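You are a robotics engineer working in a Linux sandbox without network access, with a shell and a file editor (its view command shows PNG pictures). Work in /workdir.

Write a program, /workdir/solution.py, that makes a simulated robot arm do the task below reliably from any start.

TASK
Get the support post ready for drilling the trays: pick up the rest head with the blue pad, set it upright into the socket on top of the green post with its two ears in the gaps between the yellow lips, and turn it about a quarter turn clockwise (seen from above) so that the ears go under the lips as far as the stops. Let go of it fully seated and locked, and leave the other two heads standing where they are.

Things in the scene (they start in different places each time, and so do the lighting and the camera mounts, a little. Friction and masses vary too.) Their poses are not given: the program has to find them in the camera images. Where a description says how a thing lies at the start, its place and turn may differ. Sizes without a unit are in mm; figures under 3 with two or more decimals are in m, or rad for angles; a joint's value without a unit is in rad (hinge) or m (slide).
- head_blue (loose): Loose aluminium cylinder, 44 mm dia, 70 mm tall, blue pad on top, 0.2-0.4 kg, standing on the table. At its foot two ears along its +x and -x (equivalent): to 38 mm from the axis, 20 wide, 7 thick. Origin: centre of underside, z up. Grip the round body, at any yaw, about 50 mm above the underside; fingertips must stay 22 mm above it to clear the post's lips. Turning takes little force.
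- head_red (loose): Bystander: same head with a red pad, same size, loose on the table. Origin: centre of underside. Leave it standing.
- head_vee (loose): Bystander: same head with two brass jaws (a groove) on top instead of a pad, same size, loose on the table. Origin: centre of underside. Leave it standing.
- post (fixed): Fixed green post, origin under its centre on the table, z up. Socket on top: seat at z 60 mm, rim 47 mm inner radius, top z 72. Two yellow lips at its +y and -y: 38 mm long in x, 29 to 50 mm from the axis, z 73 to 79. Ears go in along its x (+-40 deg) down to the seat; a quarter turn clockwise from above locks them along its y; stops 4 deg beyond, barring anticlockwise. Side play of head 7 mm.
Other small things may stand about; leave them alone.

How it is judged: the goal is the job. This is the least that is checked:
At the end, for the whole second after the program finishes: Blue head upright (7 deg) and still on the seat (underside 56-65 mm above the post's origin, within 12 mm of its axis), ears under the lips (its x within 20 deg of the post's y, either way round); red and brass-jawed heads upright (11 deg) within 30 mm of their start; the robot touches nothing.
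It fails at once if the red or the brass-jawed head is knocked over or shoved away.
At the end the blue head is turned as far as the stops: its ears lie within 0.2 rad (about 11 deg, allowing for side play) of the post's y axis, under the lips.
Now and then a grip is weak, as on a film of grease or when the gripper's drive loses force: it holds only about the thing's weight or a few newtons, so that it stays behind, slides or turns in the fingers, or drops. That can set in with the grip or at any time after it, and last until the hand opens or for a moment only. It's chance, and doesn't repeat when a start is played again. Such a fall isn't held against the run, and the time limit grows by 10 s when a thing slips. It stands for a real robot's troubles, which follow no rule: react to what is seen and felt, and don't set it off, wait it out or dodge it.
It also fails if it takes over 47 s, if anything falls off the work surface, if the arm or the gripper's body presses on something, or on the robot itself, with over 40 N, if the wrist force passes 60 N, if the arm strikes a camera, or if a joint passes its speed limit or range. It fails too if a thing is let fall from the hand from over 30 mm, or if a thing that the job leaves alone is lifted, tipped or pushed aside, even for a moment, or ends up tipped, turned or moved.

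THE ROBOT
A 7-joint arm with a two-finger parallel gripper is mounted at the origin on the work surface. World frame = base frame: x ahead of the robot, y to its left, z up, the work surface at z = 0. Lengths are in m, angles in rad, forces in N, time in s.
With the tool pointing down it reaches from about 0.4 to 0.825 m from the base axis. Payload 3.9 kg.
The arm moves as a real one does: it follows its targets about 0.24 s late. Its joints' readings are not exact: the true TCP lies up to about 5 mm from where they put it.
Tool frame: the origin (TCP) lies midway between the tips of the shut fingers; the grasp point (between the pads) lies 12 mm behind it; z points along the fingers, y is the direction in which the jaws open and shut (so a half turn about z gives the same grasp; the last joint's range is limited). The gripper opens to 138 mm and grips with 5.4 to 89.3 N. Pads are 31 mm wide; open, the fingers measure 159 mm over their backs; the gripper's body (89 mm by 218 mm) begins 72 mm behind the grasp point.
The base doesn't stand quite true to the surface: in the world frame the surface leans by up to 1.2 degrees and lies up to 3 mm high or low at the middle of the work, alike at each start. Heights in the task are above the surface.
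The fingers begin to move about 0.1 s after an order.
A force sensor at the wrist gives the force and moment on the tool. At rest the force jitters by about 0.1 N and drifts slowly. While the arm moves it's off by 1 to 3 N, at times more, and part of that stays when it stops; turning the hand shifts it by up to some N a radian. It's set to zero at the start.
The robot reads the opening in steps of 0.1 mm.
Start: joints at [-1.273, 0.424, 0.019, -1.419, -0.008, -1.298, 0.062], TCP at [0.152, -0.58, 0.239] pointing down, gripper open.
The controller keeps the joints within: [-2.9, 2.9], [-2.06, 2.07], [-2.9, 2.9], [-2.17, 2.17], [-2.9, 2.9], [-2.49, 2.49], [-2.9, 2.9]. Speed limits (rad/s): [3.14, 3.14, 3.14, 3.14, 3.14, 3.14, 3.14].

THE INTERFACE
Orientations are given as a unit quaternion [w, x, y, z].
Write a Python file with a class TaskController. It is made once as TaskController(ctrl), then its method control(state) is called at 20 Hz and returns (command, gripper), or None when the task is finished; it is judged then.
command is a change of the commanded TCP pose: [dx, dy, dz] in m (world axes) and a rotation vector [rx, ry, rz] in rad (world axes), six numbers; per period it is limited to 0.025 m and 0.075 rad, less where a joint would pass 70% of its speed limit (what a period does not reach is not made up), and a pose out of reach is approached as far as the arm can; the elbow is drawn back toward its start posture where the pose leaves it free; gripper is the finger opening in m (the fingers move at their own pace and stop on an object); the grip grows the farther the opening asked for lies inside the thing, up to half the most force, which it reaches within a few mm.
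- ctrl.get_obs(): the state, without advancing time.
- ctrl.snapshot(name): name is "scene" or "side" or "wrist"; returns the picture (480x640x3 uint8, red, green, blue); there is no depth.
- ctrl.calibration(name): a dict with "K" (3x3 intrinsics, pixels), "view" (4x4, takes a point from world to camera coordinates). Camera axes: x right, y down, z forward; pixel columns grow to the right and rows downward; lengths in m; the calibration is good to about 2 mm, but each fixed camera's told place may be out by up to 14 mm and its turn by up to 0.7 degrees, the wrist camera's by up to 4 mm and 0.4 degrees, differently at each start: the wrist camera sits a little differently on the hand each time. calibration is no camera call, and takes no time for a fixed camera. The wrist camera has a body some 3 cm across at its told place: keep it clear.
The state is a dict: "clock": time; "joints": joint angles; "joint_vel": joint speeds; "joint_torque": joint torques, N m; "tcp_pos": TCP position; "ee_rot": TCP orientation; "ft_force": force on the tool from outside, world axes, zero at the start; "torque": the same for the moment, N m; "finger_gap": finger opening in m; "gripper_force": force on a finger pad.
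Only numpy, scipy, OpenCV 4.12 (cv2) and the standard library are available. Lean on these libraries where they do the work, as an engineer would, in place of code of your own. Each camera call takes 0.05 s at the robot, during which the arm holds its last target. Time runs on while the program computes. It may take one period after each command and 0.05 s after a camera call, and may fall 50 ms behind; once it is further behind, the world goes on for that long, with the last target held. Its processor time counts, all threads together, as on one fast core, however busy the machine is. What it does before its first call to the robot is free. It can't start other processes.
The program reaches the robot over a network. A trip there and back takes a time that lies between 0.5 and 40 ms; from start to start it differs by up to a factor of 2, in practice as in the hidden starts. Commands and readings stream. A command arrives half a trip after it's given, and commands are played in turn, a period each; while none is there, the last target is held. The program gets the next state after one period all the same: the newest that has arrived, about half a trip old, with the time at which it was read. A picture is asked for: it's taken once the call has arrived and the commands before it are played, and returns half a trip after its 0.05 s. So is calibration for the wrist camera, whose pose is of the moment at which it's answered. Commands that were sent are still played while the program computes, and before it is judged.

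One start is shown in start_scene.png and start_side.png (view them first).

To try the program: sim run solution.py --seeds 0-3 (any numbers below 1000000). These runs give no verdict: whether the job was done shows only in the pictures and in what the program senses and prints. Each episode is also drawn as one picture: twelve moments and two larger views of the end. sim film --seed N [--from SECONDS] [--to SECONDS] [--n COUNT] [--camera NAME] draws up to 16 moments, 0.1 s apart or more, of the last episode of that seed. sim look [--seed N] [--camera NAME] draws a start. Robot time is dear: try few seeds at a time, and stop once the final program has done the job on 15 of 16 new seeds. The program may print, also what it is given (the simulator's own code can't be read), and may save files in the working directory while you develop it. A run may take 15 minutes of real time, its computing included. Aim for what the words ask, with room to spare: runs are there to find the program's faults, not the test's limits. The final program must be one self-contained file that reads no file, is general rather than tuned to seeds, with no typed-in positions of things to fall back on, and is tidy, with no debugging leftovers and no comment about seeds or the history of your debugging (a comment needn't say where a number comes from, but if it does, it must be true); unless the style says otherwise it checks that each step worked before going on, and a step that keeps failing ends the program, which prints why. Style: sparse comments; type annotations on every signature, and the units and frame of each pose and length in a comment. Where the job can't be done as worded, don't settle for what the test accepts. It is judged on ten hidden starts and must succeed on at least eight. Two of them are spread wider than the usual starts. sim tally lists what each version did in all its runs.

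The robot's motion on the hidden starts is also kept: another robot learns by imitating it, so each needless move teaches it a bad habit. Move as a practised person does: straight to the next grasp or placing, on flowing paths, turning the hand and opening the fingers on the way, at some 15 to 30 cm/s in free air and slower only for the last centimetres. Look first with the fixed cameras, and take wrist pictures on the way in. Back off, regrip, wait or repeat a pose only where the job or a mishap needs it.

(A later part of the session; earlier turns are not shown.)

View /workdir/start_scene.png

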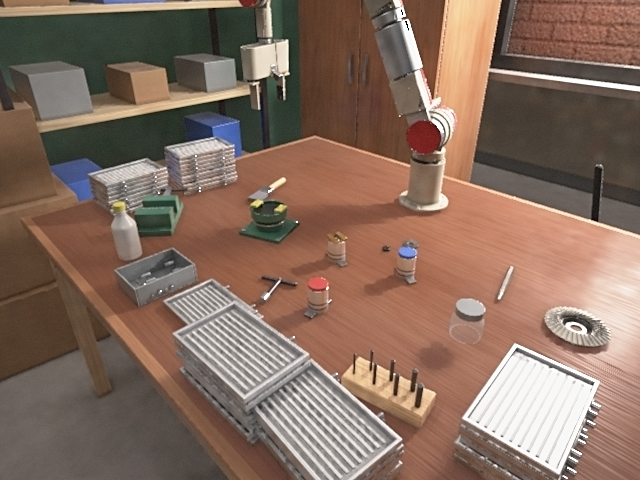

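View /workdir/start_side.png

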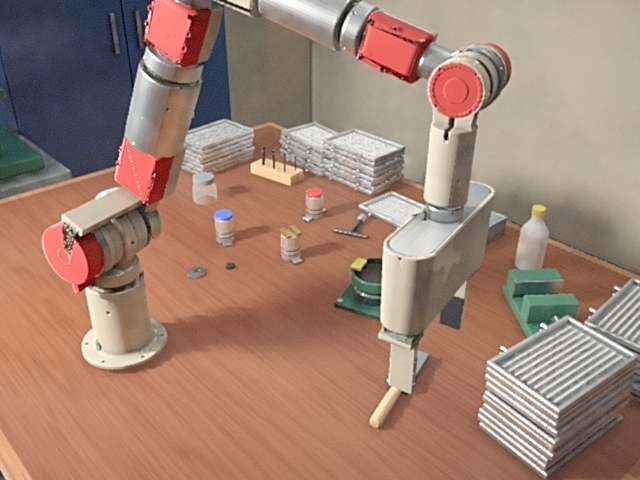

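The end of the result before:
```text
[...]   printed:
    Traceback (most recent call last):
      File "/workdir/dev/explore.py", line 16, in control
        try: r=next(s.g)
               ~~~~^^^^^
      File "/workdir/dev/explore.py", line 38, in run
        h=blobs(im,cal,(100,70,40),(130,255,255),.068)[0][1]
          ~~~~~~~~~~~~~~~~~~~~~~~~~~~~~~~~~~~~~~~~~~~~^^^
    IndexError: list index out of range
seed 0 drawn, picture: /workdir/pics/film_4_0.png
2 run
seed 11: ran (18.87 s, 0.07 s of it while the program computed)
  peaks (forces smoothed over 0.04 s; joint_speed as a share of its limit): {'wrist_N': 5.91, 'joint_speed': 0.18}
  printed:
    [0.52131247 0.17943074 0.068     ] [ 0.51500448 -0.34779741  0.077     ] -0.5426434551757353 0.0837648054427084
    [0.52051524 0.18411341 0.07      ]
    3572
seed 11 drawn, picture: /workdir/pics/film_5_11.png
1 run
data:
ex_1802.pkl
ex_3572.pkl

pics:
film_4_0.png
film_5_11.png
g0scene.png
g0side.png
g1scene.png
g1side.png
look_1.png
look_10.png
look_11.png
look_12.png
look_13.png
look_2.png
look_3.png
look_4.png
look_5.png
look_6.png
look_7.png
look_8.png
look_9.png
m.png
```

```bash
cd /workdir; cat > dev/c.py <<'E'
import pickle,sys,cv2,numpy as np
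d=pickle.load(open(sys.argv[1],'rb'))
t=[]
for p in d['pics']:
    print(p['n'],p['tag'],p['t0']['clock'],p['t1']['clock'],p['t2']['clock'])
    if p['n']=='wrist':
        im=p['im'][...,::-1].copy(); cv2.putText(im,p['tag'],(10,470),0,1,(255,255,255),2); t.append(cv2.resize(im[:400],None,fx=.6,fy=.6,interpolation=cv2.INTER_AREA))
while len(t)%4: t.append(t[0]*0)
cv2.imwrite('pics/m.png',np.vstack([np.hstack(t[i:i+4]) for i in range(0,len(t),4)]))
E
python3 dev/c.py data/ex_1802.pkl
```

View /workdir/pics/m.png

View /workdir/pics/film_4_0.png

```text
scene start 0.0 0.0667 0.0667
side start 0.0667 0.1583 0.1583
wrist out 0.6583 0.7417 0.7833
wrist out 1.2833 1.3667 1.4083
wrist out 1.9083 1.9917 2.0333
wrist out 2.5333 2.6167 2.6583
wrist out 3.1583 3.2417 3.2833
wrist out 3.7833 3.8667 3.9
wrist out 4.4 4.4917 4.525
wrist out 5.025 5.1167 5.15
wrist above 5.85 5.9417 5.975
wrist down 6.475 6.5667 6.6
wrist down 7.1 7.1917 7.225
wrist low 7.725 7.8167 7.85
wrist pre 9.35 9.4333 9.475
wrist grip 10.725 10.8083 10.85
wrist lift 12.35 12.4333 12.475
scene lift 12.475 12.5583 12.5583
side lift 12.5583 12.65 12.65
wrist carry 13.15 13.2333 13.275
wrist carry 13.775 13.8583 13.9
wrist carry 14.4 14.4833 14.5167
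wrist carry 15.0167 15.1083 15.1417
wrist carry 15.6417 15.7333 15.7667
wrist hover 16.4667 16.5583 16.5917
scene hover 16.5917 16.6833 16.6833
side hover 16.6833 16.7667 16.7667
wrist hover2 17.8667 17.9583 17.9917
```

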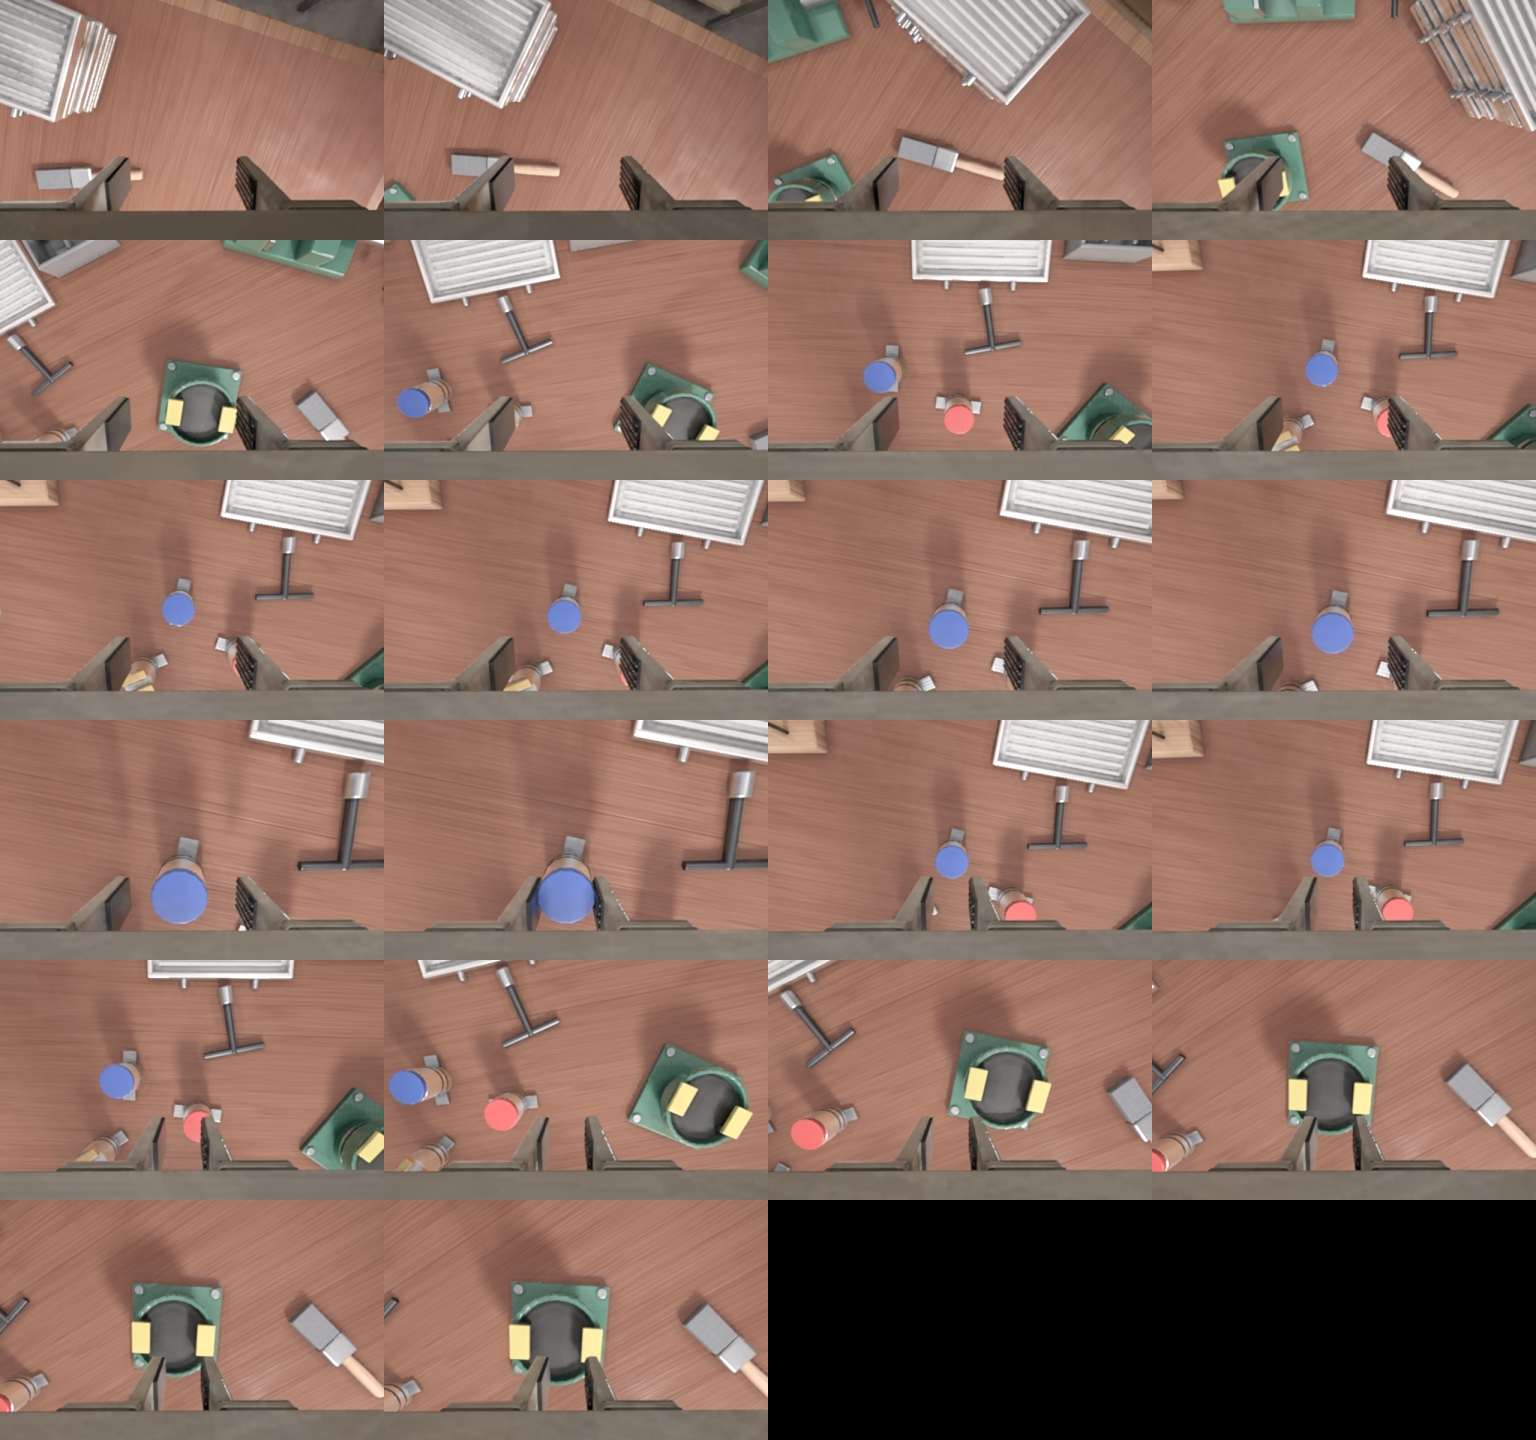

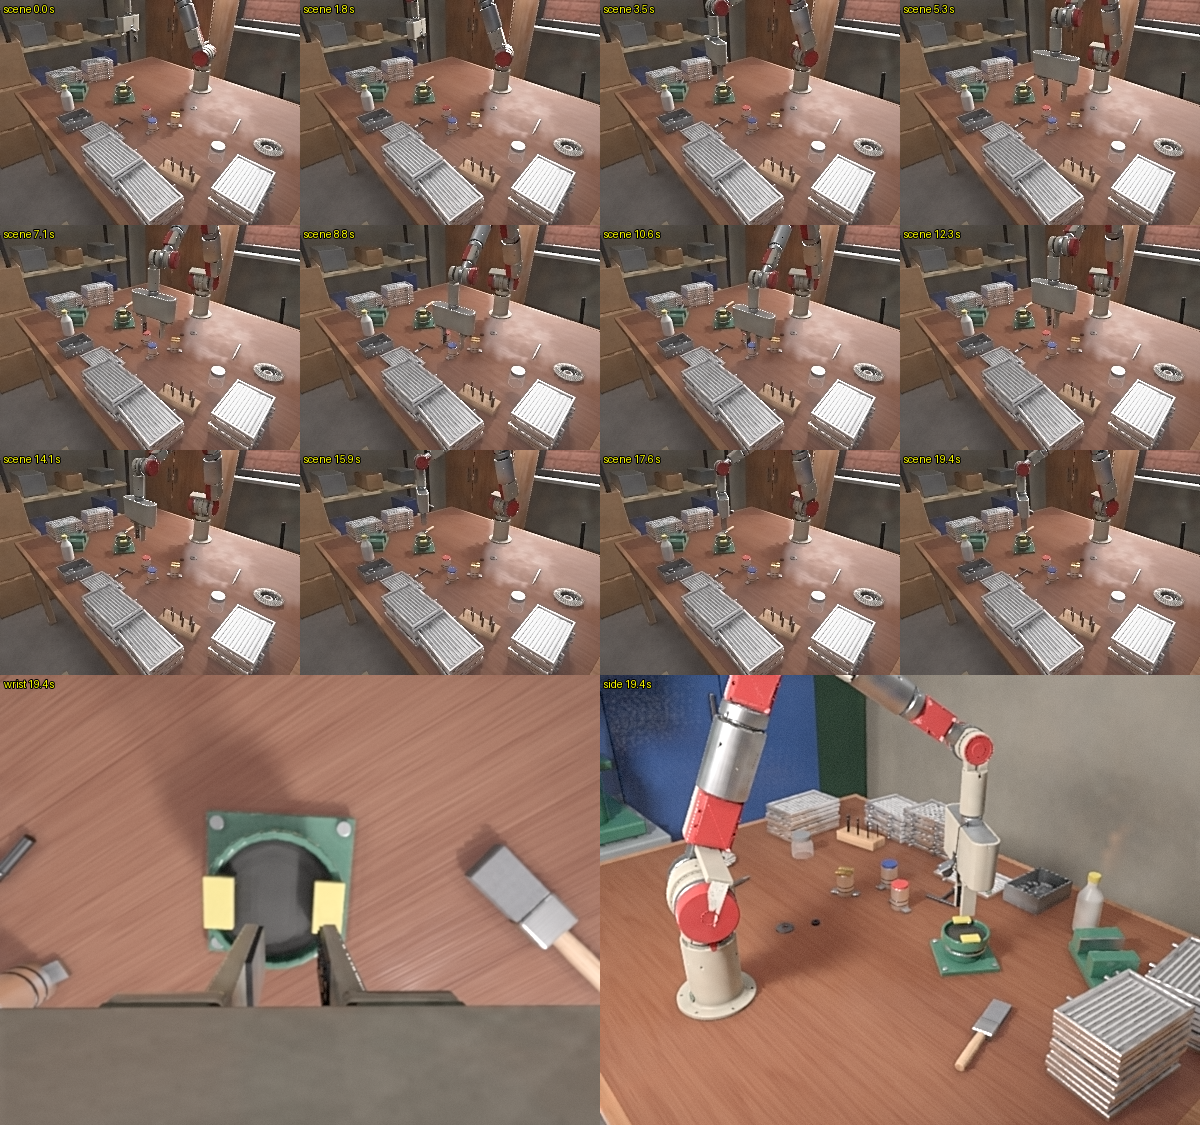

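```bash
cd /workdir; python3 dev/c.py data/ex_3572.pkl >/dev/null; cat > dev/d.py <<'E'
import pickle,sys,numpy as np
from scipy.spatial.transform import Rotation as R
np.set_printoptions(precision=2,suppress=True,linewidth=200)
d=pickle.load(open(sys.argv[1],'rb')); a,b,k=float(sys.argv[2]),float(sys.argv[3]),int(sys.argv[4])
for st,p,q,g in d['log'][::k]:
    if a<=st['clock']<=b:
        e=(R.from_quat(st['ee_rot'],scalar_first=True)*R.from_quat(q).inv()).as_rotvec()
        print(f"{st['clock']:.2f}",st['tcp_pos']*1e3,'err',(st['tcp_pos']-p)*1e3,np.degrees(e),'F',st['ft_force'],'M',st['torque'],f"g {g*1e3:.0f} {st['finger_gap']*1e3:.1f} {st['gripper_force']:.1f}",'q7',st['joints'][6].round(2))
E
python3 dev/d.py data/ex_1802.pkl 8.5 13 2; echo;  python3 dev/d.py data/ex_3572.pkl 0 19 3
```

View /workdir/pics/m.png

```text
8.55 [577.85 139.56  78.71] err [ 0.61 -1.81 31.02] [-0.19 -0.74 -0.29] F [-4.23 -2.97 -0.2 ] M [-0.07  0.15  0.02] g 90 90.0 0.0 q7 0.16
8.65 [575.77 138.8   69.61] err [-1.48 -2.57 27.84] [-0.3  -0.44 -0.29] F [-4.51 -4.06 -0.66] M [-0.06  0.16  0.03] g 90 90.0 0.0 q7 0.16
8.75 [574.44 138.29  61.11] err [-2.81 -3.07 22.66] [-0.37 -0.24 -0.3 ] F [-3.73 -2.55 -0.07] M [-0.08  0.16  0.04] g 90 90.0 0.0 q7 0.16
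8.85 [574.3  138.24  53.77] err [-2.95 -3.12 15.77] [-0.37 -0.24 -0.3 ] F [-4.9  -2.51 -0.73] M [-0.07  0.16  0.04] g 90 90.0 0.0 q7 0.16
8.95 [574.41 138.34  48.26] err [-2.83 -3.03 10.26] [-0.36 -0.27 -0.29] F [-5.34 -3.38 -0.57] M [-0.07  0.16  0.04] g 90 90.0 0.0 q7 0.15
9.05 [574.55 138.35  45.02] err [-2.7  -3.01  7.02] [-0.35 -0.31 -0.29] F [-4.88 -3.26 -0.31] M [-0.08  0.17  0.04] g 90 90.0 0.0 q7 0.15
9.15 [574.65 138.41  43.38] err [-2.6  -2.96  5.38] [-0.35 -0.34 -0.29] F [-4.29 -2.81 -0.07] M [-0.07  0.15  0.04] g 90 90.0 0.0 q7 0.15
9.25 [574.76 138.42  42.62] err [-2.49 -2.95  4.62] [-0.34 -0.36 -0.29] F [-4.42 -2.85  0.15] M [-0.08  0.14  0.05] g 90 90.0 0.0 q7 0.15
9.35 [574.61 138.35  42.15] err [-2.64 -3.01  4.15] [-0.34 -0.35 -0.29] F [-4.16 -2.8   0.07] M [-0.07  0.13  0.04] g 30 90.0 0.0 q7 0.15
9.57 [574.14 138.24  41.57] err [-3.11 -3.13  3.57] [-0.36 -0.31 -0.29] F [-4.28 -2.87 -0.12] M [-0.08  0.16  0.05] g 30 90.0 0.0 q7 0.14
9.68 [573.96 138.12  41.42] err [-3.28 -3.24  3.42] [-0.36 -0.29 -0.29] F [-4.33 -3.2   0.12] M [-0.08  0.15  0.03] g 30 80.8 0.0 q7 0.14
9.78 [573.75 138.08  41.26] err [-3.5  -3.29  3.26] [-0.37 -0.27 -0.29] F [-4.37 -3.11  0.  ] M [-0.09  0.15  0.02] g 30 56.2 0.0 q7 0.14
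9.88 [573.61 138.46  41.22] err [-3.63 -2.9   3.22] [-0.37 -0.28 -0.12] F [-4.34 -2.65  0.86] M [-0.07  0.14  0.03] g 30 43.3 44.7 q7 0.14
9.97 [573.64 138.47  41.22] err [-3.61 -2.9   3.22] [-0.34 -0.29 -0.12] F [-4.55 -2.2   2.07] M [0.01 0.14 0.05] g 30 43.3 44.7 q7 0.14
10.07 [573.62 138.44  41.19] err [-3.62 -2.93  3.19] [-0.34 -0.31 -0.11] F [-4.59 -2.03  3.12] M [0.04 0.15 0.06] g 30 43.3 44.7 q7 0.14
10.18 [573.63 138.52  41.13] err [-3.61 -2.84  3.13] [-0.33 -0.33 -0.13] F [-4.44 -1.86  3.71] M [0.08 0.16 0.05] g 30 43.4 35.7 q7 0.13
10.28 [573.62 138.56  41.05] err [-3.63 -2.81  3.05] [-0.34 -0.32 -0.14] F [-4.78 -2.13  3.08] M [0.07 0.21 0.05] g 30 43.4 35.2 q7 0.13
10.38 [573.64 138.54  41.07] err [-3.61 -2.82  3.07] [-0.34 -0.28 -0.14] F [-4.73 -1.99  2.09] M [0.11 0.23 0.06] g 30 43.4 35.2 q7 0.13
10.47 [573.61 138.55  41.08] err [-3.63 -2.82  3.08] [-0.36 -0.25 -0.14] F [-4.69 -1.99  1.25] M [0.11 0.2  0.06] g 30 43.4 35.2 q7 0.13
10.57 [573.65 138.5   41.08] err [-3.59 -2.87  3.08] [-0.36 -0.24 -0.19] F [-4.92 -2.05  0.52] M [0.11 0.25 0.04] g 30 43.4 35.2 q7 0.13
10.68 [573.82 138.26  41.09] err [-3.42 -3.1   3.09] [-0.37 -0.25 -0.24] F [-4.59 -2.32 -0.28] M [0.05 0.22 0.05] g 30 43.4 35.2 q7 0.13
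10.90 [574.27 137.29  41.13] err [-2.98 -4.08 -0.29] [-0.39 -0.27 -0.34] F [-4.08 -2.92 -2.64] M [-0.07  0.17  0.04] g 30 43.4 35.2 q7 0.13
11.00 [574.27 137.25  41.18] err [-2.97 -4.11 -9.5 ] [-0.39 -0.28 -0.36] F [-4.32 -2.86 -3.7 ] M [-0.11  0.18  0.03] g 30 43.4 35.2 q7 0.13
11.10 [573.92 137.57  41.68] err [ -3.33  -3.79 -22.67] [-0.41 -0.17 -0.33] F [-4.45 -3.18 -4.04] M [-0.08  0.16  0.05] g 30 43.4 35.2 q7 0.13
11.20 [572.98 137.64  43.41] err [ -4.26  -3.73 -37.53] [-0.47  0.11 -0.31] F [-4.76 -2.32 -5.74] M [-0.07  0.14  0.04] g 30 43.4 35.2 q7 0.12
11.30 [572.77 137.69  52.21] err [ -4.47  -3.68 -46.79] [-0.49  0.16 -0.31] F [-5.22 -3.51 -4.12] M [-0.09  0.19  0.02] g 30 43.3 35.2 q7 0.12
11.40 [574.02 138.1   66.52] err [ -3.22  -3.27 -50.53] [-0.43 -0.06 -0.3 ] F [-4.67 -3.11 -3.54] M [-0.03  0.18  0.05] g 30 39.9 0.0 q7 0.12
11.50 [576.23 138.51  84.23] err [ -1.02  -2.85 -49.42] [-0.36 -0.43 -0.3 ] F [-4.13 -3.12 -1.67] M [-0.07  0.12  0.03] g 30 31.2 0.0 q7 0.12
11.60 [576.47 138.62 101.16] err [ -0.77  -2.75 -46.16] [-0.33 -0.49 -0.31] F [-4.98 -2.89 -0.07] M [-0.07  0.17  0.04] g 30 30.1 0.0 q7 0.12
11.70 [576.57 138.62 118.08] err [ -0.67  -2.75 -38.5 ] [-0.33 -0.52 -0.31] F [-4.69 -3.44  0.41] M [-0.06  0.15  0.04] g 30 30.0 0.0 q7 0.12
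11.80 [576.6  138.62 133.72] err [ -0.64  -2.75 -26.28] [-0.32 -0.55 -0.31] F [-4.57 -2.78  0.37] M [-0.06  0.14  0.03] g 30 30.0 0.0 q7 0.12
11.90 [576.4 138.6 146.6] err [ -0.84  -2.77 -13.4 ] [-0.31 -0.56 -0.31] F [-3.76 -3.22  0.35] M [-0.07  0.14  0.04] g 30 30.0 0.0 q7 0.12
12.00 [575.83 138.51 155.08] err [-1.41 -2.86 -4.92] [-0.32 -0.5  -0.3 ] F [-4.16 -3.32 -0.13] M [-0.09  0.16  0.03] g 30 30.0 0.0 q7 0.12
12.10 [575.25 138.44 159.46] err [-1.99 -2.93 -0.54] [-0.33 -0.43 -0.3 ] F [-4.37 -2.78 -0.07] M [-0.08  0.16  0.04] g 30 30.0 0.0 q7 0.12
12.20 [574.88 138.37 161.51] err [-2.37 -3.    1.51] [-0.34 -0.37 -0.3 ] F [-4.3  -2.9   0.05] M [-0.08  0.16  0.02] g 30 30.0 0.0 q7 0.12
12.30 [574.74 138.34 162.55] err [-2.51 -3.02  2.55] [-0.35 -0.35 -0.3 ] F [-4.65 -2.49 -0.29] M [-0.07  0.16  0.03] g 30 30.0 0.0 q7 0.11
12.70 [574.71 138.37 163.65] err [-2.02 -1.25  3.65] [-0.34 -0.35 -0.1 ] F [-4.3  -2.63 -0.22] M [-0.07  0.15  0.04] g 30 30.0 0.0 q7 0.11
12.80 [574.72 138.35 163.68] err [-0.51  3.81  3.68] [-0.34 -0.35  0.46] F [-4.31 -2.39 -0.19] M [-0.07  0.14  0.04] g 30 30.0 0.0 q7 0.11
12.90 [574.75 137.91 164.05] err [ 1.9  11.46  4.05] [-0.33 -0.38  1.29] F [-4.36 -2.57 -0.39] M [-0.06  0.15  0.03] g 30 30.0 0.0 q7 0.11
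13.00 [574.98 136.76 165.29] err [ 5.32 21.14  5.29] [-0.29 -0.48  2.3 ] F [-4.22 -2.54 -0.23] M [-0.01  0.17  0.04] g 30 30.0 0.0 q7 0.11

0.00 [ 154.32 -577.5   234.72] err [-0.43 -0.14  0.03] [ 0.38 -0.32 -0.04] F [0. 0. 0.] M [ 0.   -0.01 -0.01] g 90 137.6 0.0 q7 0.06
0.29 [ 154.3  -577.51  234.97] err [-6.79 -2.21  0.72] [ 0.35 -0.32 -0.65] F [ 0.52 -0.1  -0.29] M [ 0.   -0.02  0.  ] g 90 135.6 0.0 q7 0.06
0.44 [ 154.62 -578.13  236.47] err [-19.8   -7.43   3.15] [ 0.03 -0.01 -1.88] F [-0.16 -1.03  0.03] M [-0.03  0.02  0.  ] g 90 101.5 0.0 q7 0.06
0.59 [ 161.08 -577.5   237.7 ] err [-32.89 -14.2    5.76] [-0.31  0.14 -3.17] F [-0.45  0.12  0.02] M [-0.    0.01 -0.01] g 90 90.5 0.0 q7 0.07
0.84 [ 182.77 -570.29  237.06] err [-36.1  -17.56   6.91] [-0.48  0.24 -3.56] F [ 0.66 -0.87  0.06] M [ 0.01 -0.04  0.  ] g 90 90.0 0.0 q7 0.08
0.99 [ 196.91 -564.41  235.66] err [-51.23 -25.9    7.67] [-0.45  0.26 -5.07] F [-0.11 -0.74  0.47] M [ 0.01 -0.03  0.  ] g 90 90.0 0.0 q7 0.08
1.14 [ 216.1  -555.67  234.01] err [-64.64 -35.44   8.51] [-0.49  0.33 -6.53] F [-0.85 -0.57 -1.64] M [-0.03  0.04 -0.  ] g 90 90.0 0.0 q7 0.09
1.39 [ 267.5  -529.75  230.28] err [-48.04 -32.22   7.55] [-0.41  0.16 -5.14] F [ 0.67 -0.91 -0.71] M [ 0.   -0.04  0.01] g 90 90.0 0.0 q7 0.11
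1.54 [ 292.85 -514.7   228.67] err [-58.52 -44.49   8.96] [-0.43  0.11 -6.52] F [ 1.01 -0.38 -0.01] M [ 0.03 -0.06  0.  ] g 90 90.0 0.0 q7 0.11
1.69 [ 309.91 -502.08  226.36] err [-77.16 -63.87   9.88] [-0.61  0.33 -8.95] F [-1.11 -1.8  -0.18] M [-0.18  0.09 -0.  ] g 90 90.0 0.0 q7 0.12
1.84 [ 339.5  -477.88  223.78] err [-81.98 -76.17  10.68] [ -0.56   0.49 -10.16] F [ 0.78 -2.57  0.28] M [-0.02  0.02 -0.  ] g 90 90.0 0.0 q7 0.14
2.09 [ 401.02 -425.45  219.28] err [-52.54 -64.38   9.69] [-0.41 -0.06 -7.47] F [2.96 1.04 1.68] M [ 0.13 -0.22  0.01] g 90 90.0 0.0 q7 0.16
2.24 [ 413.29 -408.84  216.72] err [-69.08 -91.95  10.72] [ -0.78   0.33 -10.45] F [-1.61 -2.   -0.61] M [-0.13  0.09 -0.01] g 90 90.0 0.0 q7 0.17
2.39 [ 442.69 -371.02  213.52] err [ -64.49 -101.08   11.16] [ -0.62   0.38 -11.41] F [ 1.8  -0.68 -0.22] M [ 0.03 -0.02 -0.01] g 90 90.0 0.0 q7 0.19
2.65 [ 493.89 -295.14  208.17] err [-33.58 -74.02   9.44] [-0.5  -0.06 -7.82] F [2.08 0.18 0.18] M [ 0.01 -0.01  0.01] g 90 90.0 0.0 q7 0.21
2.80 [ 506.26 -269.09  205.9 ] err [-36.68 -97.66  10.77] [-0.54 -0.09 -9.91] F [ 2.86 -1.37  0.97] M [ 0.05 -0.03  0.01] g 90 90.0 0.0 q7 0.22
2.95 [ 516.88 -234.17  202.72] err [ -36.69 -112.23   11.09] [ -0.76   0.44 -11.15] F [1.32 1.83 1.04] M [ 0.34 -0.11 -0.01] g 90 90.0 0.0 q7 0.23
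3.21 [ 544.98 -151.42  197.12] err [-14.6  -77.74   8.88] [-0.7  -0.12 -7.64] F [ 1.08 -0.18 -0.35] M [ 0.05 -0.04  0.  ] g 90 90.0 0.0 q7 0.25
3.36 [ 553.8  -110.6   195.04] err [ -7.62 -82.98  10.03] [-0.41 -0.28 -7.98] F [ 1.17  2.42 -0.19] M [ 0.14 -0.05 -0.  ] g 90 90.0 0.0 q7 0.26
3.51 [554.85 -83.64 192.3 ] err [ -4.87 -98.98  10.31] [-0.73 -0.14 -9.55] F [ 0.4  -0.34  2.34] M [0.13 0.01 0.01] g 90 90.0 0.0 q7 0.27
3.66 [556.39 -43.51 189.23] err [  1.11 -97.96  10.01] [-0.77 -0.07 -9.71] F [-0.14  2.04  1.09] M [ 0.15  0.   -0.  ] g 90 90.0 0.0 q7 0.29
3.92 [556.16  28.58 185.34] err [  7.18 -60.47   8.61] [-0.35 -0.36 -6.08] F [ 2.22  2.92 -0.1 ] M [ 0.17 -0.01  0.02] g 90 90.0 0.0 q7 0.3
4.07 [552.31  49.63 182.99] err [ 10.54 -69.     8.41] [-0.6  -0.34 -6.89] F [ 1.27  0.21 -0.31] M [0.07 0.01 0.  ] g 90 90.0 0.0 q7 0.3
4.22 [546.16  71.25 180.79] err [ 11.57 -71.51   8.  ] [-0.85 -0.06 -7.03] F [-0.12  1.51 -0.43] M [0.16 0.06 0.02] g 90 90.0 0.0 q7 0.31
4.47 [535.93 123.6  177.9 ] err [  7.61 -37.51   6.5 ] [-0.62 -0.32 -3.71] F [0.57 2.48 0.48] M [0.15 0.09 0.02] g 90 90.0 0.0 q7 0.32
4.62 [532.35 141.08 176.69] err [  8.62 -32.24   6.23] [-0.46 -0.51 -3.18] F [0.47 1.37 0.33] M [ 0.09 -0.01 -0.  ] g 90 90.0 0.0 q7 0.32
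4.78 [527.44 151.34 175.39] err [  5.97 -27.7    5.36] [-0.45 -0.31 -2.79] F [0.65 1.15 0.1 ] M [0.01 0.01 0.02] g 90 90.0 0.0 q7 0.32
5.03 [519.93 173.24 174.54] err [-1.38 -6.2   4.54] [-0.36 -0.37 -0.66] F [0.93 0.1  0.08] M [ 0.05  0.01 -0.  ] g 90 90.0 0.0 q7 0.32
5.17 [517.64 179.57 174.27] err [-3.68  0.14  4.27] [-0.27 -0.39  0.02] F [0.96 1.51 0.04] M [0.11 0.04 0.  ] g 90 90.0 0.0 q7 0.31
5.33 [517.48 175.94 173.97] err [-3.84 -3.49  3.97] [-0.43 -0.37 -0.27] F [ 0.96 -0.02 -0.24] M [-0.07 -0.03  0.  ] g 90 90.0 0.0 q7 0.31
5.47 [518.03 169.54 173.73] err [-3.28 -9.89  3.73] [-0.54 -0.28 -0.88] F [ 2.11 -1.35  0.24] M [-0.17 -0.06 -0.  ] g 90 90.0 0.0 q7 0.3
5.62 [516.71 172.77 174.2 ] err [-4.6  -6.66  4.2 ] [-0.48 -0.17 -0.57] F [1.02 0.95 0.28] M [ 0.04 -0.    0.  ] g 90 90.0 0.0 q7 0.3
5.88 [518.67 175.84 173.92] err [-2.6  -3.88  8.17] [-0.34 -0.39 -0.36] F [1.41 0.23 0.22] M [ 0.01  0.01 -0.01] g 90 90.0 0.0 q7 0.29
6.03 [518.73 176.45 172.77] err [-2.41 -3.99 17.89] [-0.34 -0.37 -0.3 ] F [1.11 0.25 0.18] M [ 0.    0.01 -0.  ] g 90 90.0 0.0 q7 0.28
6.17 [520.25 177.46 169.08] err [-0.72 -3.96 28.85] [-0.29 -0.47 -0.31] F [0.39 0.32 0.04] M [-0.02  0.04 -0.  ] g 90 90.0 0.0 q7 0.28
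6.42 [520.29 179.   150.31] err [-0.5  -3.47 25.67] [-0.25 -0.49 -0.3 ] F [ 1.16  0.69 -1.28] M [0.02 0.01 0.  ] g 90 90.0 0.0 q7 0.28
6.58 [519.01 178.88 140.49] err [-1.63 -4.5  29.56] [-0.34 -0.37 -0.28] F [1.46 0.6  0.39] M [ 0.03 -0.03 -0.  ] g 90 90.0 0.0 q7 0.28
6.72 [518.55 179.61 128.19] err [-1.98 -4.37 26.23] [-0.34 -0.35 -0.25] F [ 1.76  1.01 -0.02] M [ 0.01  0.   -0.01] g 90 90.0 0.0 q7 0.28
6.88 [518.19 180.38 116.28] err [-2.32 -3.73 16.28] [-0.34 -0.33 -0.26] F [1.27 1.01 0.06] M [ 0.02 -0.   -0.  ] g 90 90.0 0.0 q7 0.28
7.12 [517.66 182.7  106.07] err [-2.85 -1.42  6.07] [-0.27 -0.33 -0.17] F [0.83 0.66 0.08] M [-0.  0.  0.] g 90 90.0 0.0 q7 0.28
7.28 [516.96 185.98 104.47] err [-3.55  1.86  4.47] [-0.12 -0.31  0.15] F [1.05 1.85 0.26] M [0.09 0.02 0.01] g 90 90.0 0.0 q7 0.28
7.42 [516.77 184.54 103.76] err [-3.75  0.42  3.76] [-0.24 -0.32  0.06] F [0.75 0.39 0.1 ] M [ 0.02  0.01 -0.01] g 90 90.0 0.0 q7 0.27
7.68 [516.1  180.42 102.84] err [-4.41 -3.69  6.6 ] [-0.41 -0.14 -0.29] F [1.17 0.79 0.32] M [ 0.03 -0.   -0.01] g 90 90.0 0.0 q7 0.27
7.83 [516.35 180.44 101.89] err [-4.17 -3.67 15.28] [-0.41 -0.19 -0.29] F [1.4  0.47 0.37] M [0.   0.02 0.01] g 90 90.0 0.0 q7 0.26
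7.98 [518.42 181.36  98.35] err [-2.09 -2.75 24.71] [-0.32 -0.4  -0.29] F [0.95 0.83 0.75] M [-0.    0.02  0.  ] g 90 90.0 0.0 q7 0.26
8.13 [521.68 182.86  90.41] err [ 1.17 -1.25 30.58] [-0.12 -0.81 -0.29] F [2.03 0.36 0.03] M [ 0.02 -0.02 -0.01] g 90 90.0 0.0 q7 0.26
8.28 [519.79 182.02  77.59] err [-0.73 -2.09 29.9 ] [-0.24 -0.55 -0.29] F [ 1.77 -0.65  0.45] M [0.01 0.01 0.01] g 90 90.0 0.0 q7 0.26
8.43 [517.84 181.08  64.46] err [-2.67 -3.03 24.73] [-0.37 -0.27 -0.3 ] F [0.23 0.35 0.01] M [0.01 0.01 0.  ] g 90 90.0 0.0 q7 0.26
8.58 [517.77 181.07  53.23] err [-2.75 -3.04 15.23] [-0.36 -0.28 -0.3 ] F [ 1.03  0.51 -0.38] M [0.02 0.   0.  ] g 90 90.0 0.0 q7 0.26
8.73 [517.81 181.08  46.1 ] err [-2.7  -3.03  8.1 ] [-0.36 -0.3  -0.29] F [ 0.96  0.57 -0.11] M [0.03 0.01 0.  ] g 90 90.0 0.0 q7 0.25
8.88 [517.98 181.15  43.29] err [-2.54 -2.96  5.29] [-0.34 -0.34 -0.29] F [1.25 0.19 0.29] M [0.01 0.01 0.  ] g 90 90.0 0.0 q7 0.25
9.03 [517.94 181.12  42.32] err [-2.58 -2.99  4.32] [-0.34 -0.36 -0.29] F [0.95 0.05 0.38] M [ 0.03 -0.   -0.01] g 90 90.0 0.0 q7 0.25
9.29 [517.29 180.87  41.55] err [-3.23 -3.25  3.55] [-0.37 -0.3  -0.29] F [1.23 0.45 0.28] M [0.02 0.   0.  ] g 30 90.0 0.0 q7 0.24
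9.44 [516.98 180.67  41.31] err [-3.54 -3.44  3.31] [-0.38 -0.27 -0.3 ] F [1.07 0.63 0.57] M [ 0.01 -0.01 -0.01] g 30 67.0 0.0 q7 0.24
9.59 [517.01 181.18  41.21] err [-3.5  -2.93  3.21] [-0.33 -0.32 -0.15] F [0.84 1.29 1.56] M [0.19 0.06 0.  ] g 30 43.3 44.6 q7 0.24
9.74 [517.02 181.12  41.18] err [-3.49 -3.    3.18] [-0.32 -0.35 -0.17] F [1.01 1.56 3.21] M [0.2  0.04 0.02] g 30 43.3 44.6 q7 0.23
9.89 [517.01 181.11  41.17] err [-3.51 -3.    3.17] [-0.33 -0.36 -0.17] F [0.45 1.41 3.81] M [ 0.2  0.1 -0. ] g 30 43.3 44.6 q7 0.23
10.04 [517.04 181.08  41.2 ] err [-3.48 -3.03  3.2 ] [-0.35 -0.29 -0.17] F [0.37 1.73 2.41] M [0.23 0.11 0.01] g 30 43.3 44.6 q7 0.23
10.19 [517.07 181.03  41.2 ] err [-3.45 -3.08  3.2 ] [-0.37 -0.26 -0.19] F [0.61 1.4  1.18] M [0.24 0.11 0.01] g 30 43.3 44.6 q7 0.23
10.34 [517.33 180.75  41.23] err [-3.19 -3.36  3.23] [-0.38 -0.28 -0.26] F [ 0.8   1.19 -0.1 ] M [0.19 0.09 0.03] g 30 43.3 44.6 q7 0.23
10.60 [517.56 180.4   41.25] err [-2.96 -3.71 -0.17] [-0.39 -0.29 -0.32] F [ 1.2   0.77 -2.4 ] M [0.05 0.04 0.01] g 30 43.3 44.6 q7 0.22
10.75 [517.26 180.38  41.51] err [ -3.26  -3.73 -15.55] [-0.41 -0.22 -0.32] F [ 1.26  0.51 -3.56] M [0.01 0.02 0.01] g 30 43.3 44.6 q7 0.22
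10.90 [516.03 180.2   44.21] err [ -4.49  -3.92 -36.74] [-0.54  0.13 -0.31] F [ 1.07  1.   -5.91] M [0.03 0.   0.01] g 30 43.3 44.6 q7 0.22
11.05 [516.64 180.39  60.64] err [ -3.88  -3.73 -47.48] [-0.52  0.04 -0.3 ] F [ 1.28  0.18 -3.72] M [ 0.01 -0.02  0.  ] g 30 43.3 44.6 q7 0.22
11.20 [517.79 180.93  84.37] err [ -2.72  -3.19 -49.28] [-0.43 -0.17 -0.3 ] F [ 1.13  0.27 -3.89] M [ 0.01  0.02 -0.01] g 30 43.3 44.6 q7 0.22
11.35 [517.97 180.95 109.65] err [ -2.55  -3.16 -42.94] [-0.42 -0.21 -0.3 ] F [ 1.2   0.53 -3.11] M [0.01 0.01 0.  ] g 30 43.3 44.6 q7 0.21
11.50 [518.1  181.01 133.41] err [ -2.41  -3.1  -26.59] [-0.4  -0.26 -0.3 ] F [ 0.97  0.94 -3.14] M [ 0.    0.03 -0.01] g 30 43.3 44.6 q7 0.21
11.65 [518.17 181.03 150.97] err [-2.34 -3.08 -9.03] [-0.37 -0.32 -0.3 ] F [ 1.34  0.18 -2.78] M [0.02 0.03 0.  ] g 30 43.3 44.6 q7 0.21
11.80 [517.91 181.06 159.2 ] err [-2.61 -3.05 -0.8 ] [-0.36 -0.32 -0.3 ] F [ 1.48  0.33 -2.83] M [-0.01  0.03  0.  ] g 30 43.3 44.6 q7 0.21
11.95 [517.76 181.03 162.01] err [-2.75 -3.08  2.01] [-0.36 -0.31 -0.3 ] F [ 1.3   0.64 -3.35] M [-0.    0.03  0.  ] g 30 43.3 44.6 q7 0.21
12.36 [517.92 181.08 163.62] err [-2.57 -0.55  3.62] [-0.35 -0.34 -0.1 ] F [ 1.29  0.44 -3.38] M [0.01 0.04 0.02] g 30 43.3 44.6 q7 0.21
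12.51 [517.95 180.86 163.78] err [-2.41 11.64  3.78] [-0.34 -0.35  0.88] F [ 1.03  0.46 -3.68] M [0.04 0.04 0.  ] g 30 43.3 44.6 q7 0.21
12.66 [518.63 178.42 165.07] err [-1.51 30.8   5.07] [-0.28 -0.46  2.41] F [ 0.7   1.23 -4.29] M [0.06 0.04 0.02] g 30 43.3 44.6 q7 0.21
12.81 [521.21 170.27 166.71] err [ 1.38 52.06  6.71] [-0.13 -0.96  4.12] F [ 1.57  1.32 -2.79] M [0.07 0.01 0.02] g 30 43.3 44.6 q7 0.2
13.06 [518.84 126.73 164.56] err [-0.62 44.37  4.56] [-0.59 -0.26  3.43] F [ 1.59 -2.19 -3.97] M [-0.36 -0.13 -0.01] g 30 43.3 44.6 q7 0.18
13.21 [518.04 110.5  164.05] err [-1.   69.04  4.05] [-0.35 -0.32  5.47] F [ 0.97  0.51 -3.54] M [ 0.02 -0.01  0.01] g 30 43.3 44.6 q7 0.16
13.36 [517.89  81.73 163.99] err [-0.68 84.85  3.99] [-0.34 -0.36  6.87] F [ 2.23  1.24 -3.98] M [ 0.01 -0.02  0.01] g 30 43.3 44.6 q7 0.14
13.61 [518.06   9.5  164.43] err [-0.03 59.49  4.43] [-0.65 -0.42  4.59] F [ 0.72 -0.81 -3.61] M [-0.14 -0.01 -0.  ] g 30 43.3 44.6 q7 0.1
13.76 [516.31 -12.69 164.18] err [-1.29 85.1   4.18] [-0.28 -0.22  6.69] F [ 0.61  3.96 -3.12] M [0.46 0.   0.01] g 30 43.3 44.6 q7 0.07
13.91 [515.34 -47.5  164.27] err [-1.76 97.62  4.27] [-0.28 -0.46  7.91] F [ 2.9  -0.35 -4.39] M [-0.14  0.03 -0.  ] g 30 43.3 44.6 q7 0.04
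14.16 [ 513.33 -128.41  164.66] err [-3.3  62.21  4.66] [-0.49 -0.45  4.86] F [-0.09 -2.78 -4.06] M [-0.28  0.06 -0.01] g 30 43.3 44.6 q7 -0.01
14.31 [ 512.69 -156.33  164.63] err [-3.5  76.57  4.63] [-0.34 -0.36  5.96] F [ 1.51  0.8  -4.15] M [ 0.05  0.02 -0.01] g 30 43.3 44.6 q7 -0.03
14.46 [ 513.08 -187.11  164.58] err [-2.72 83.48  4.58] [-0.24 -0.15  6.59] F [ 1.09  1.   -3.46] M [ 0.03 -0.02 -0.01] g 30 43.3 44.6 q7 -0.05
14.61 [ 513.09 -226.57  164.72] err [-2.38 75.73  4.72] [-0.27 -0.16  5.92] F [ 1.75  1.33 -3.18] M [ 0.03 -0.01 -0.  ] g 30 43.3 44.6 q7 -0.06
14.87 [ 511.62 -283.58  165.14] err [-3.6  43.08  5.14] [-0.44 -0.36  3.05] F [ 1.36  3.31 -3.19] M [ 0.28 -0.13  0.01] g 30 43.3 44.6 q7 -0.07
15.02 [ 512.51 -301.36  164.59] err [-2.55 40.92  4.59] [-0.35  0.08  3.05] F [ 1.11  0.79 -3.4 ] M [ 0.09  0.03 -0.  ] g 30 43.3 44.6 q7 -0.08
15.17 [ 514.63 -325.97  164.1 ] err [-0.37 21.83  4.1 ] [-0.64 -0.3   1.67] F [ 0.73 -0.65 -3.37] M [ 0.01 -0.03 -0.  ] g 30 43.3 44.6 q7 -0.08
15.43 [ 511.85 -347.94  163.52] err [-3.15 -0.14  3.52] [-0.42 -0.18 -0.36] F [ 1.75  1.   -3.93] M [ 0.18 -0.15  0.  ] g 30 43.3 44.6 q7 -0.07
15.57 [ 512.26 -349.85  163.66] err [-2.74 -2.05  3.66] [-0.44 -0.1  -0.38] F [ 0.7  -0.17 -3.53] M [-0.02  0.01  0.01] g 30 43.3 44.6 q7 -0.07
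15.72 [ 512.73 -350.04  163.27] err [-2.27 -2.24  3.27] [-0.43 -0.04 -0.32] F [ 1.06 -0.02 -3.32] M [0.04 0.   0.01] g 30 43.3 44.6 q7 -0.07
15.88 [ 513.09 -350.45  162.72] err [-1.92 -2.65  2.72] [-0.44  0.02 -0.28] F [ 0.72 -0.44 -3.33] M [0.04 0.01 0.  ] g 30 43.3 44.6 q7 -0.06
16.02 [ 513.42 -350.91  162.19] err [-1.58 -3.12  2.78] [-0.44  0.07 -0.28] F [ 0.98 -0.05 -3.41] M [0.01 0.02 0.01] g 30 43.3 44.6 q7 -0.06
16.43 [ 513.94 -351.56  164.26] err [-1.07 -3.76 12.03] [-0.55 -0.11 -0.28] F [ 0.46  0.15 -2.83] M [ 0.02  0.02 -0.  ] g 30 43.3 44.6 q7 -0.05
16.58 [ 513.04 -351.1   161.83] err [-1.96 -3.3  20.55] [-0.53 -0.09 -0.3 ] F [ 0.98 -0.18 -3.57] M [ 0.01 -0.01 -0.  ] g 30 43.3 44.6 q7 -0.05
16.73 [ 513.06 -351.1   157.44] err [-1.94 -3.3  25.22] [-0.62 -0.29 -0.3 ] F [ 0.22 -0.12 -3.39] M [ 0.03  0.01 -0.  ] g 30 43.3 44.6 q7 -0.05
16.88 [ 513.03 -351.18  149.75] err [-1.98 -3.38 19.75] [-0.67 -0.37 -0.3 ] F [ 1.44  0.5  -3.16] M [0.01 0.01 0.  ] g 30 43.3 44.6 q7 -0.05
17.03 [ 512.54 -350.67  140.47] err [-2.47 -2.87 10.47] [-0.54 -0.16 -0.3 ] F [ 0.6  -0.49 -4.34] M [ 0.03  0.01 -0.01] g 30 43.3 44.6 q7 -0.04
17.18 [ 512.51 -350.83  136.19] err [-2.5  -3.03  6.19] [-0.52 -0.09 -0.3 ] F [ 0.82 -0.91 -3.81] M [0.02 0.01 0.  ] g 30 43.3 44.6 q7 -0.04
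17.33 [ 512.52 -350.84  134.63] err [-2.48 -3.04  4.63] [-0.51 -0.06 -0.3 ] F [ 0.62 -0.44 -3.59] M [0.03 0.01 0.01] g 30 43.3 44.6 q7 -0.04
```

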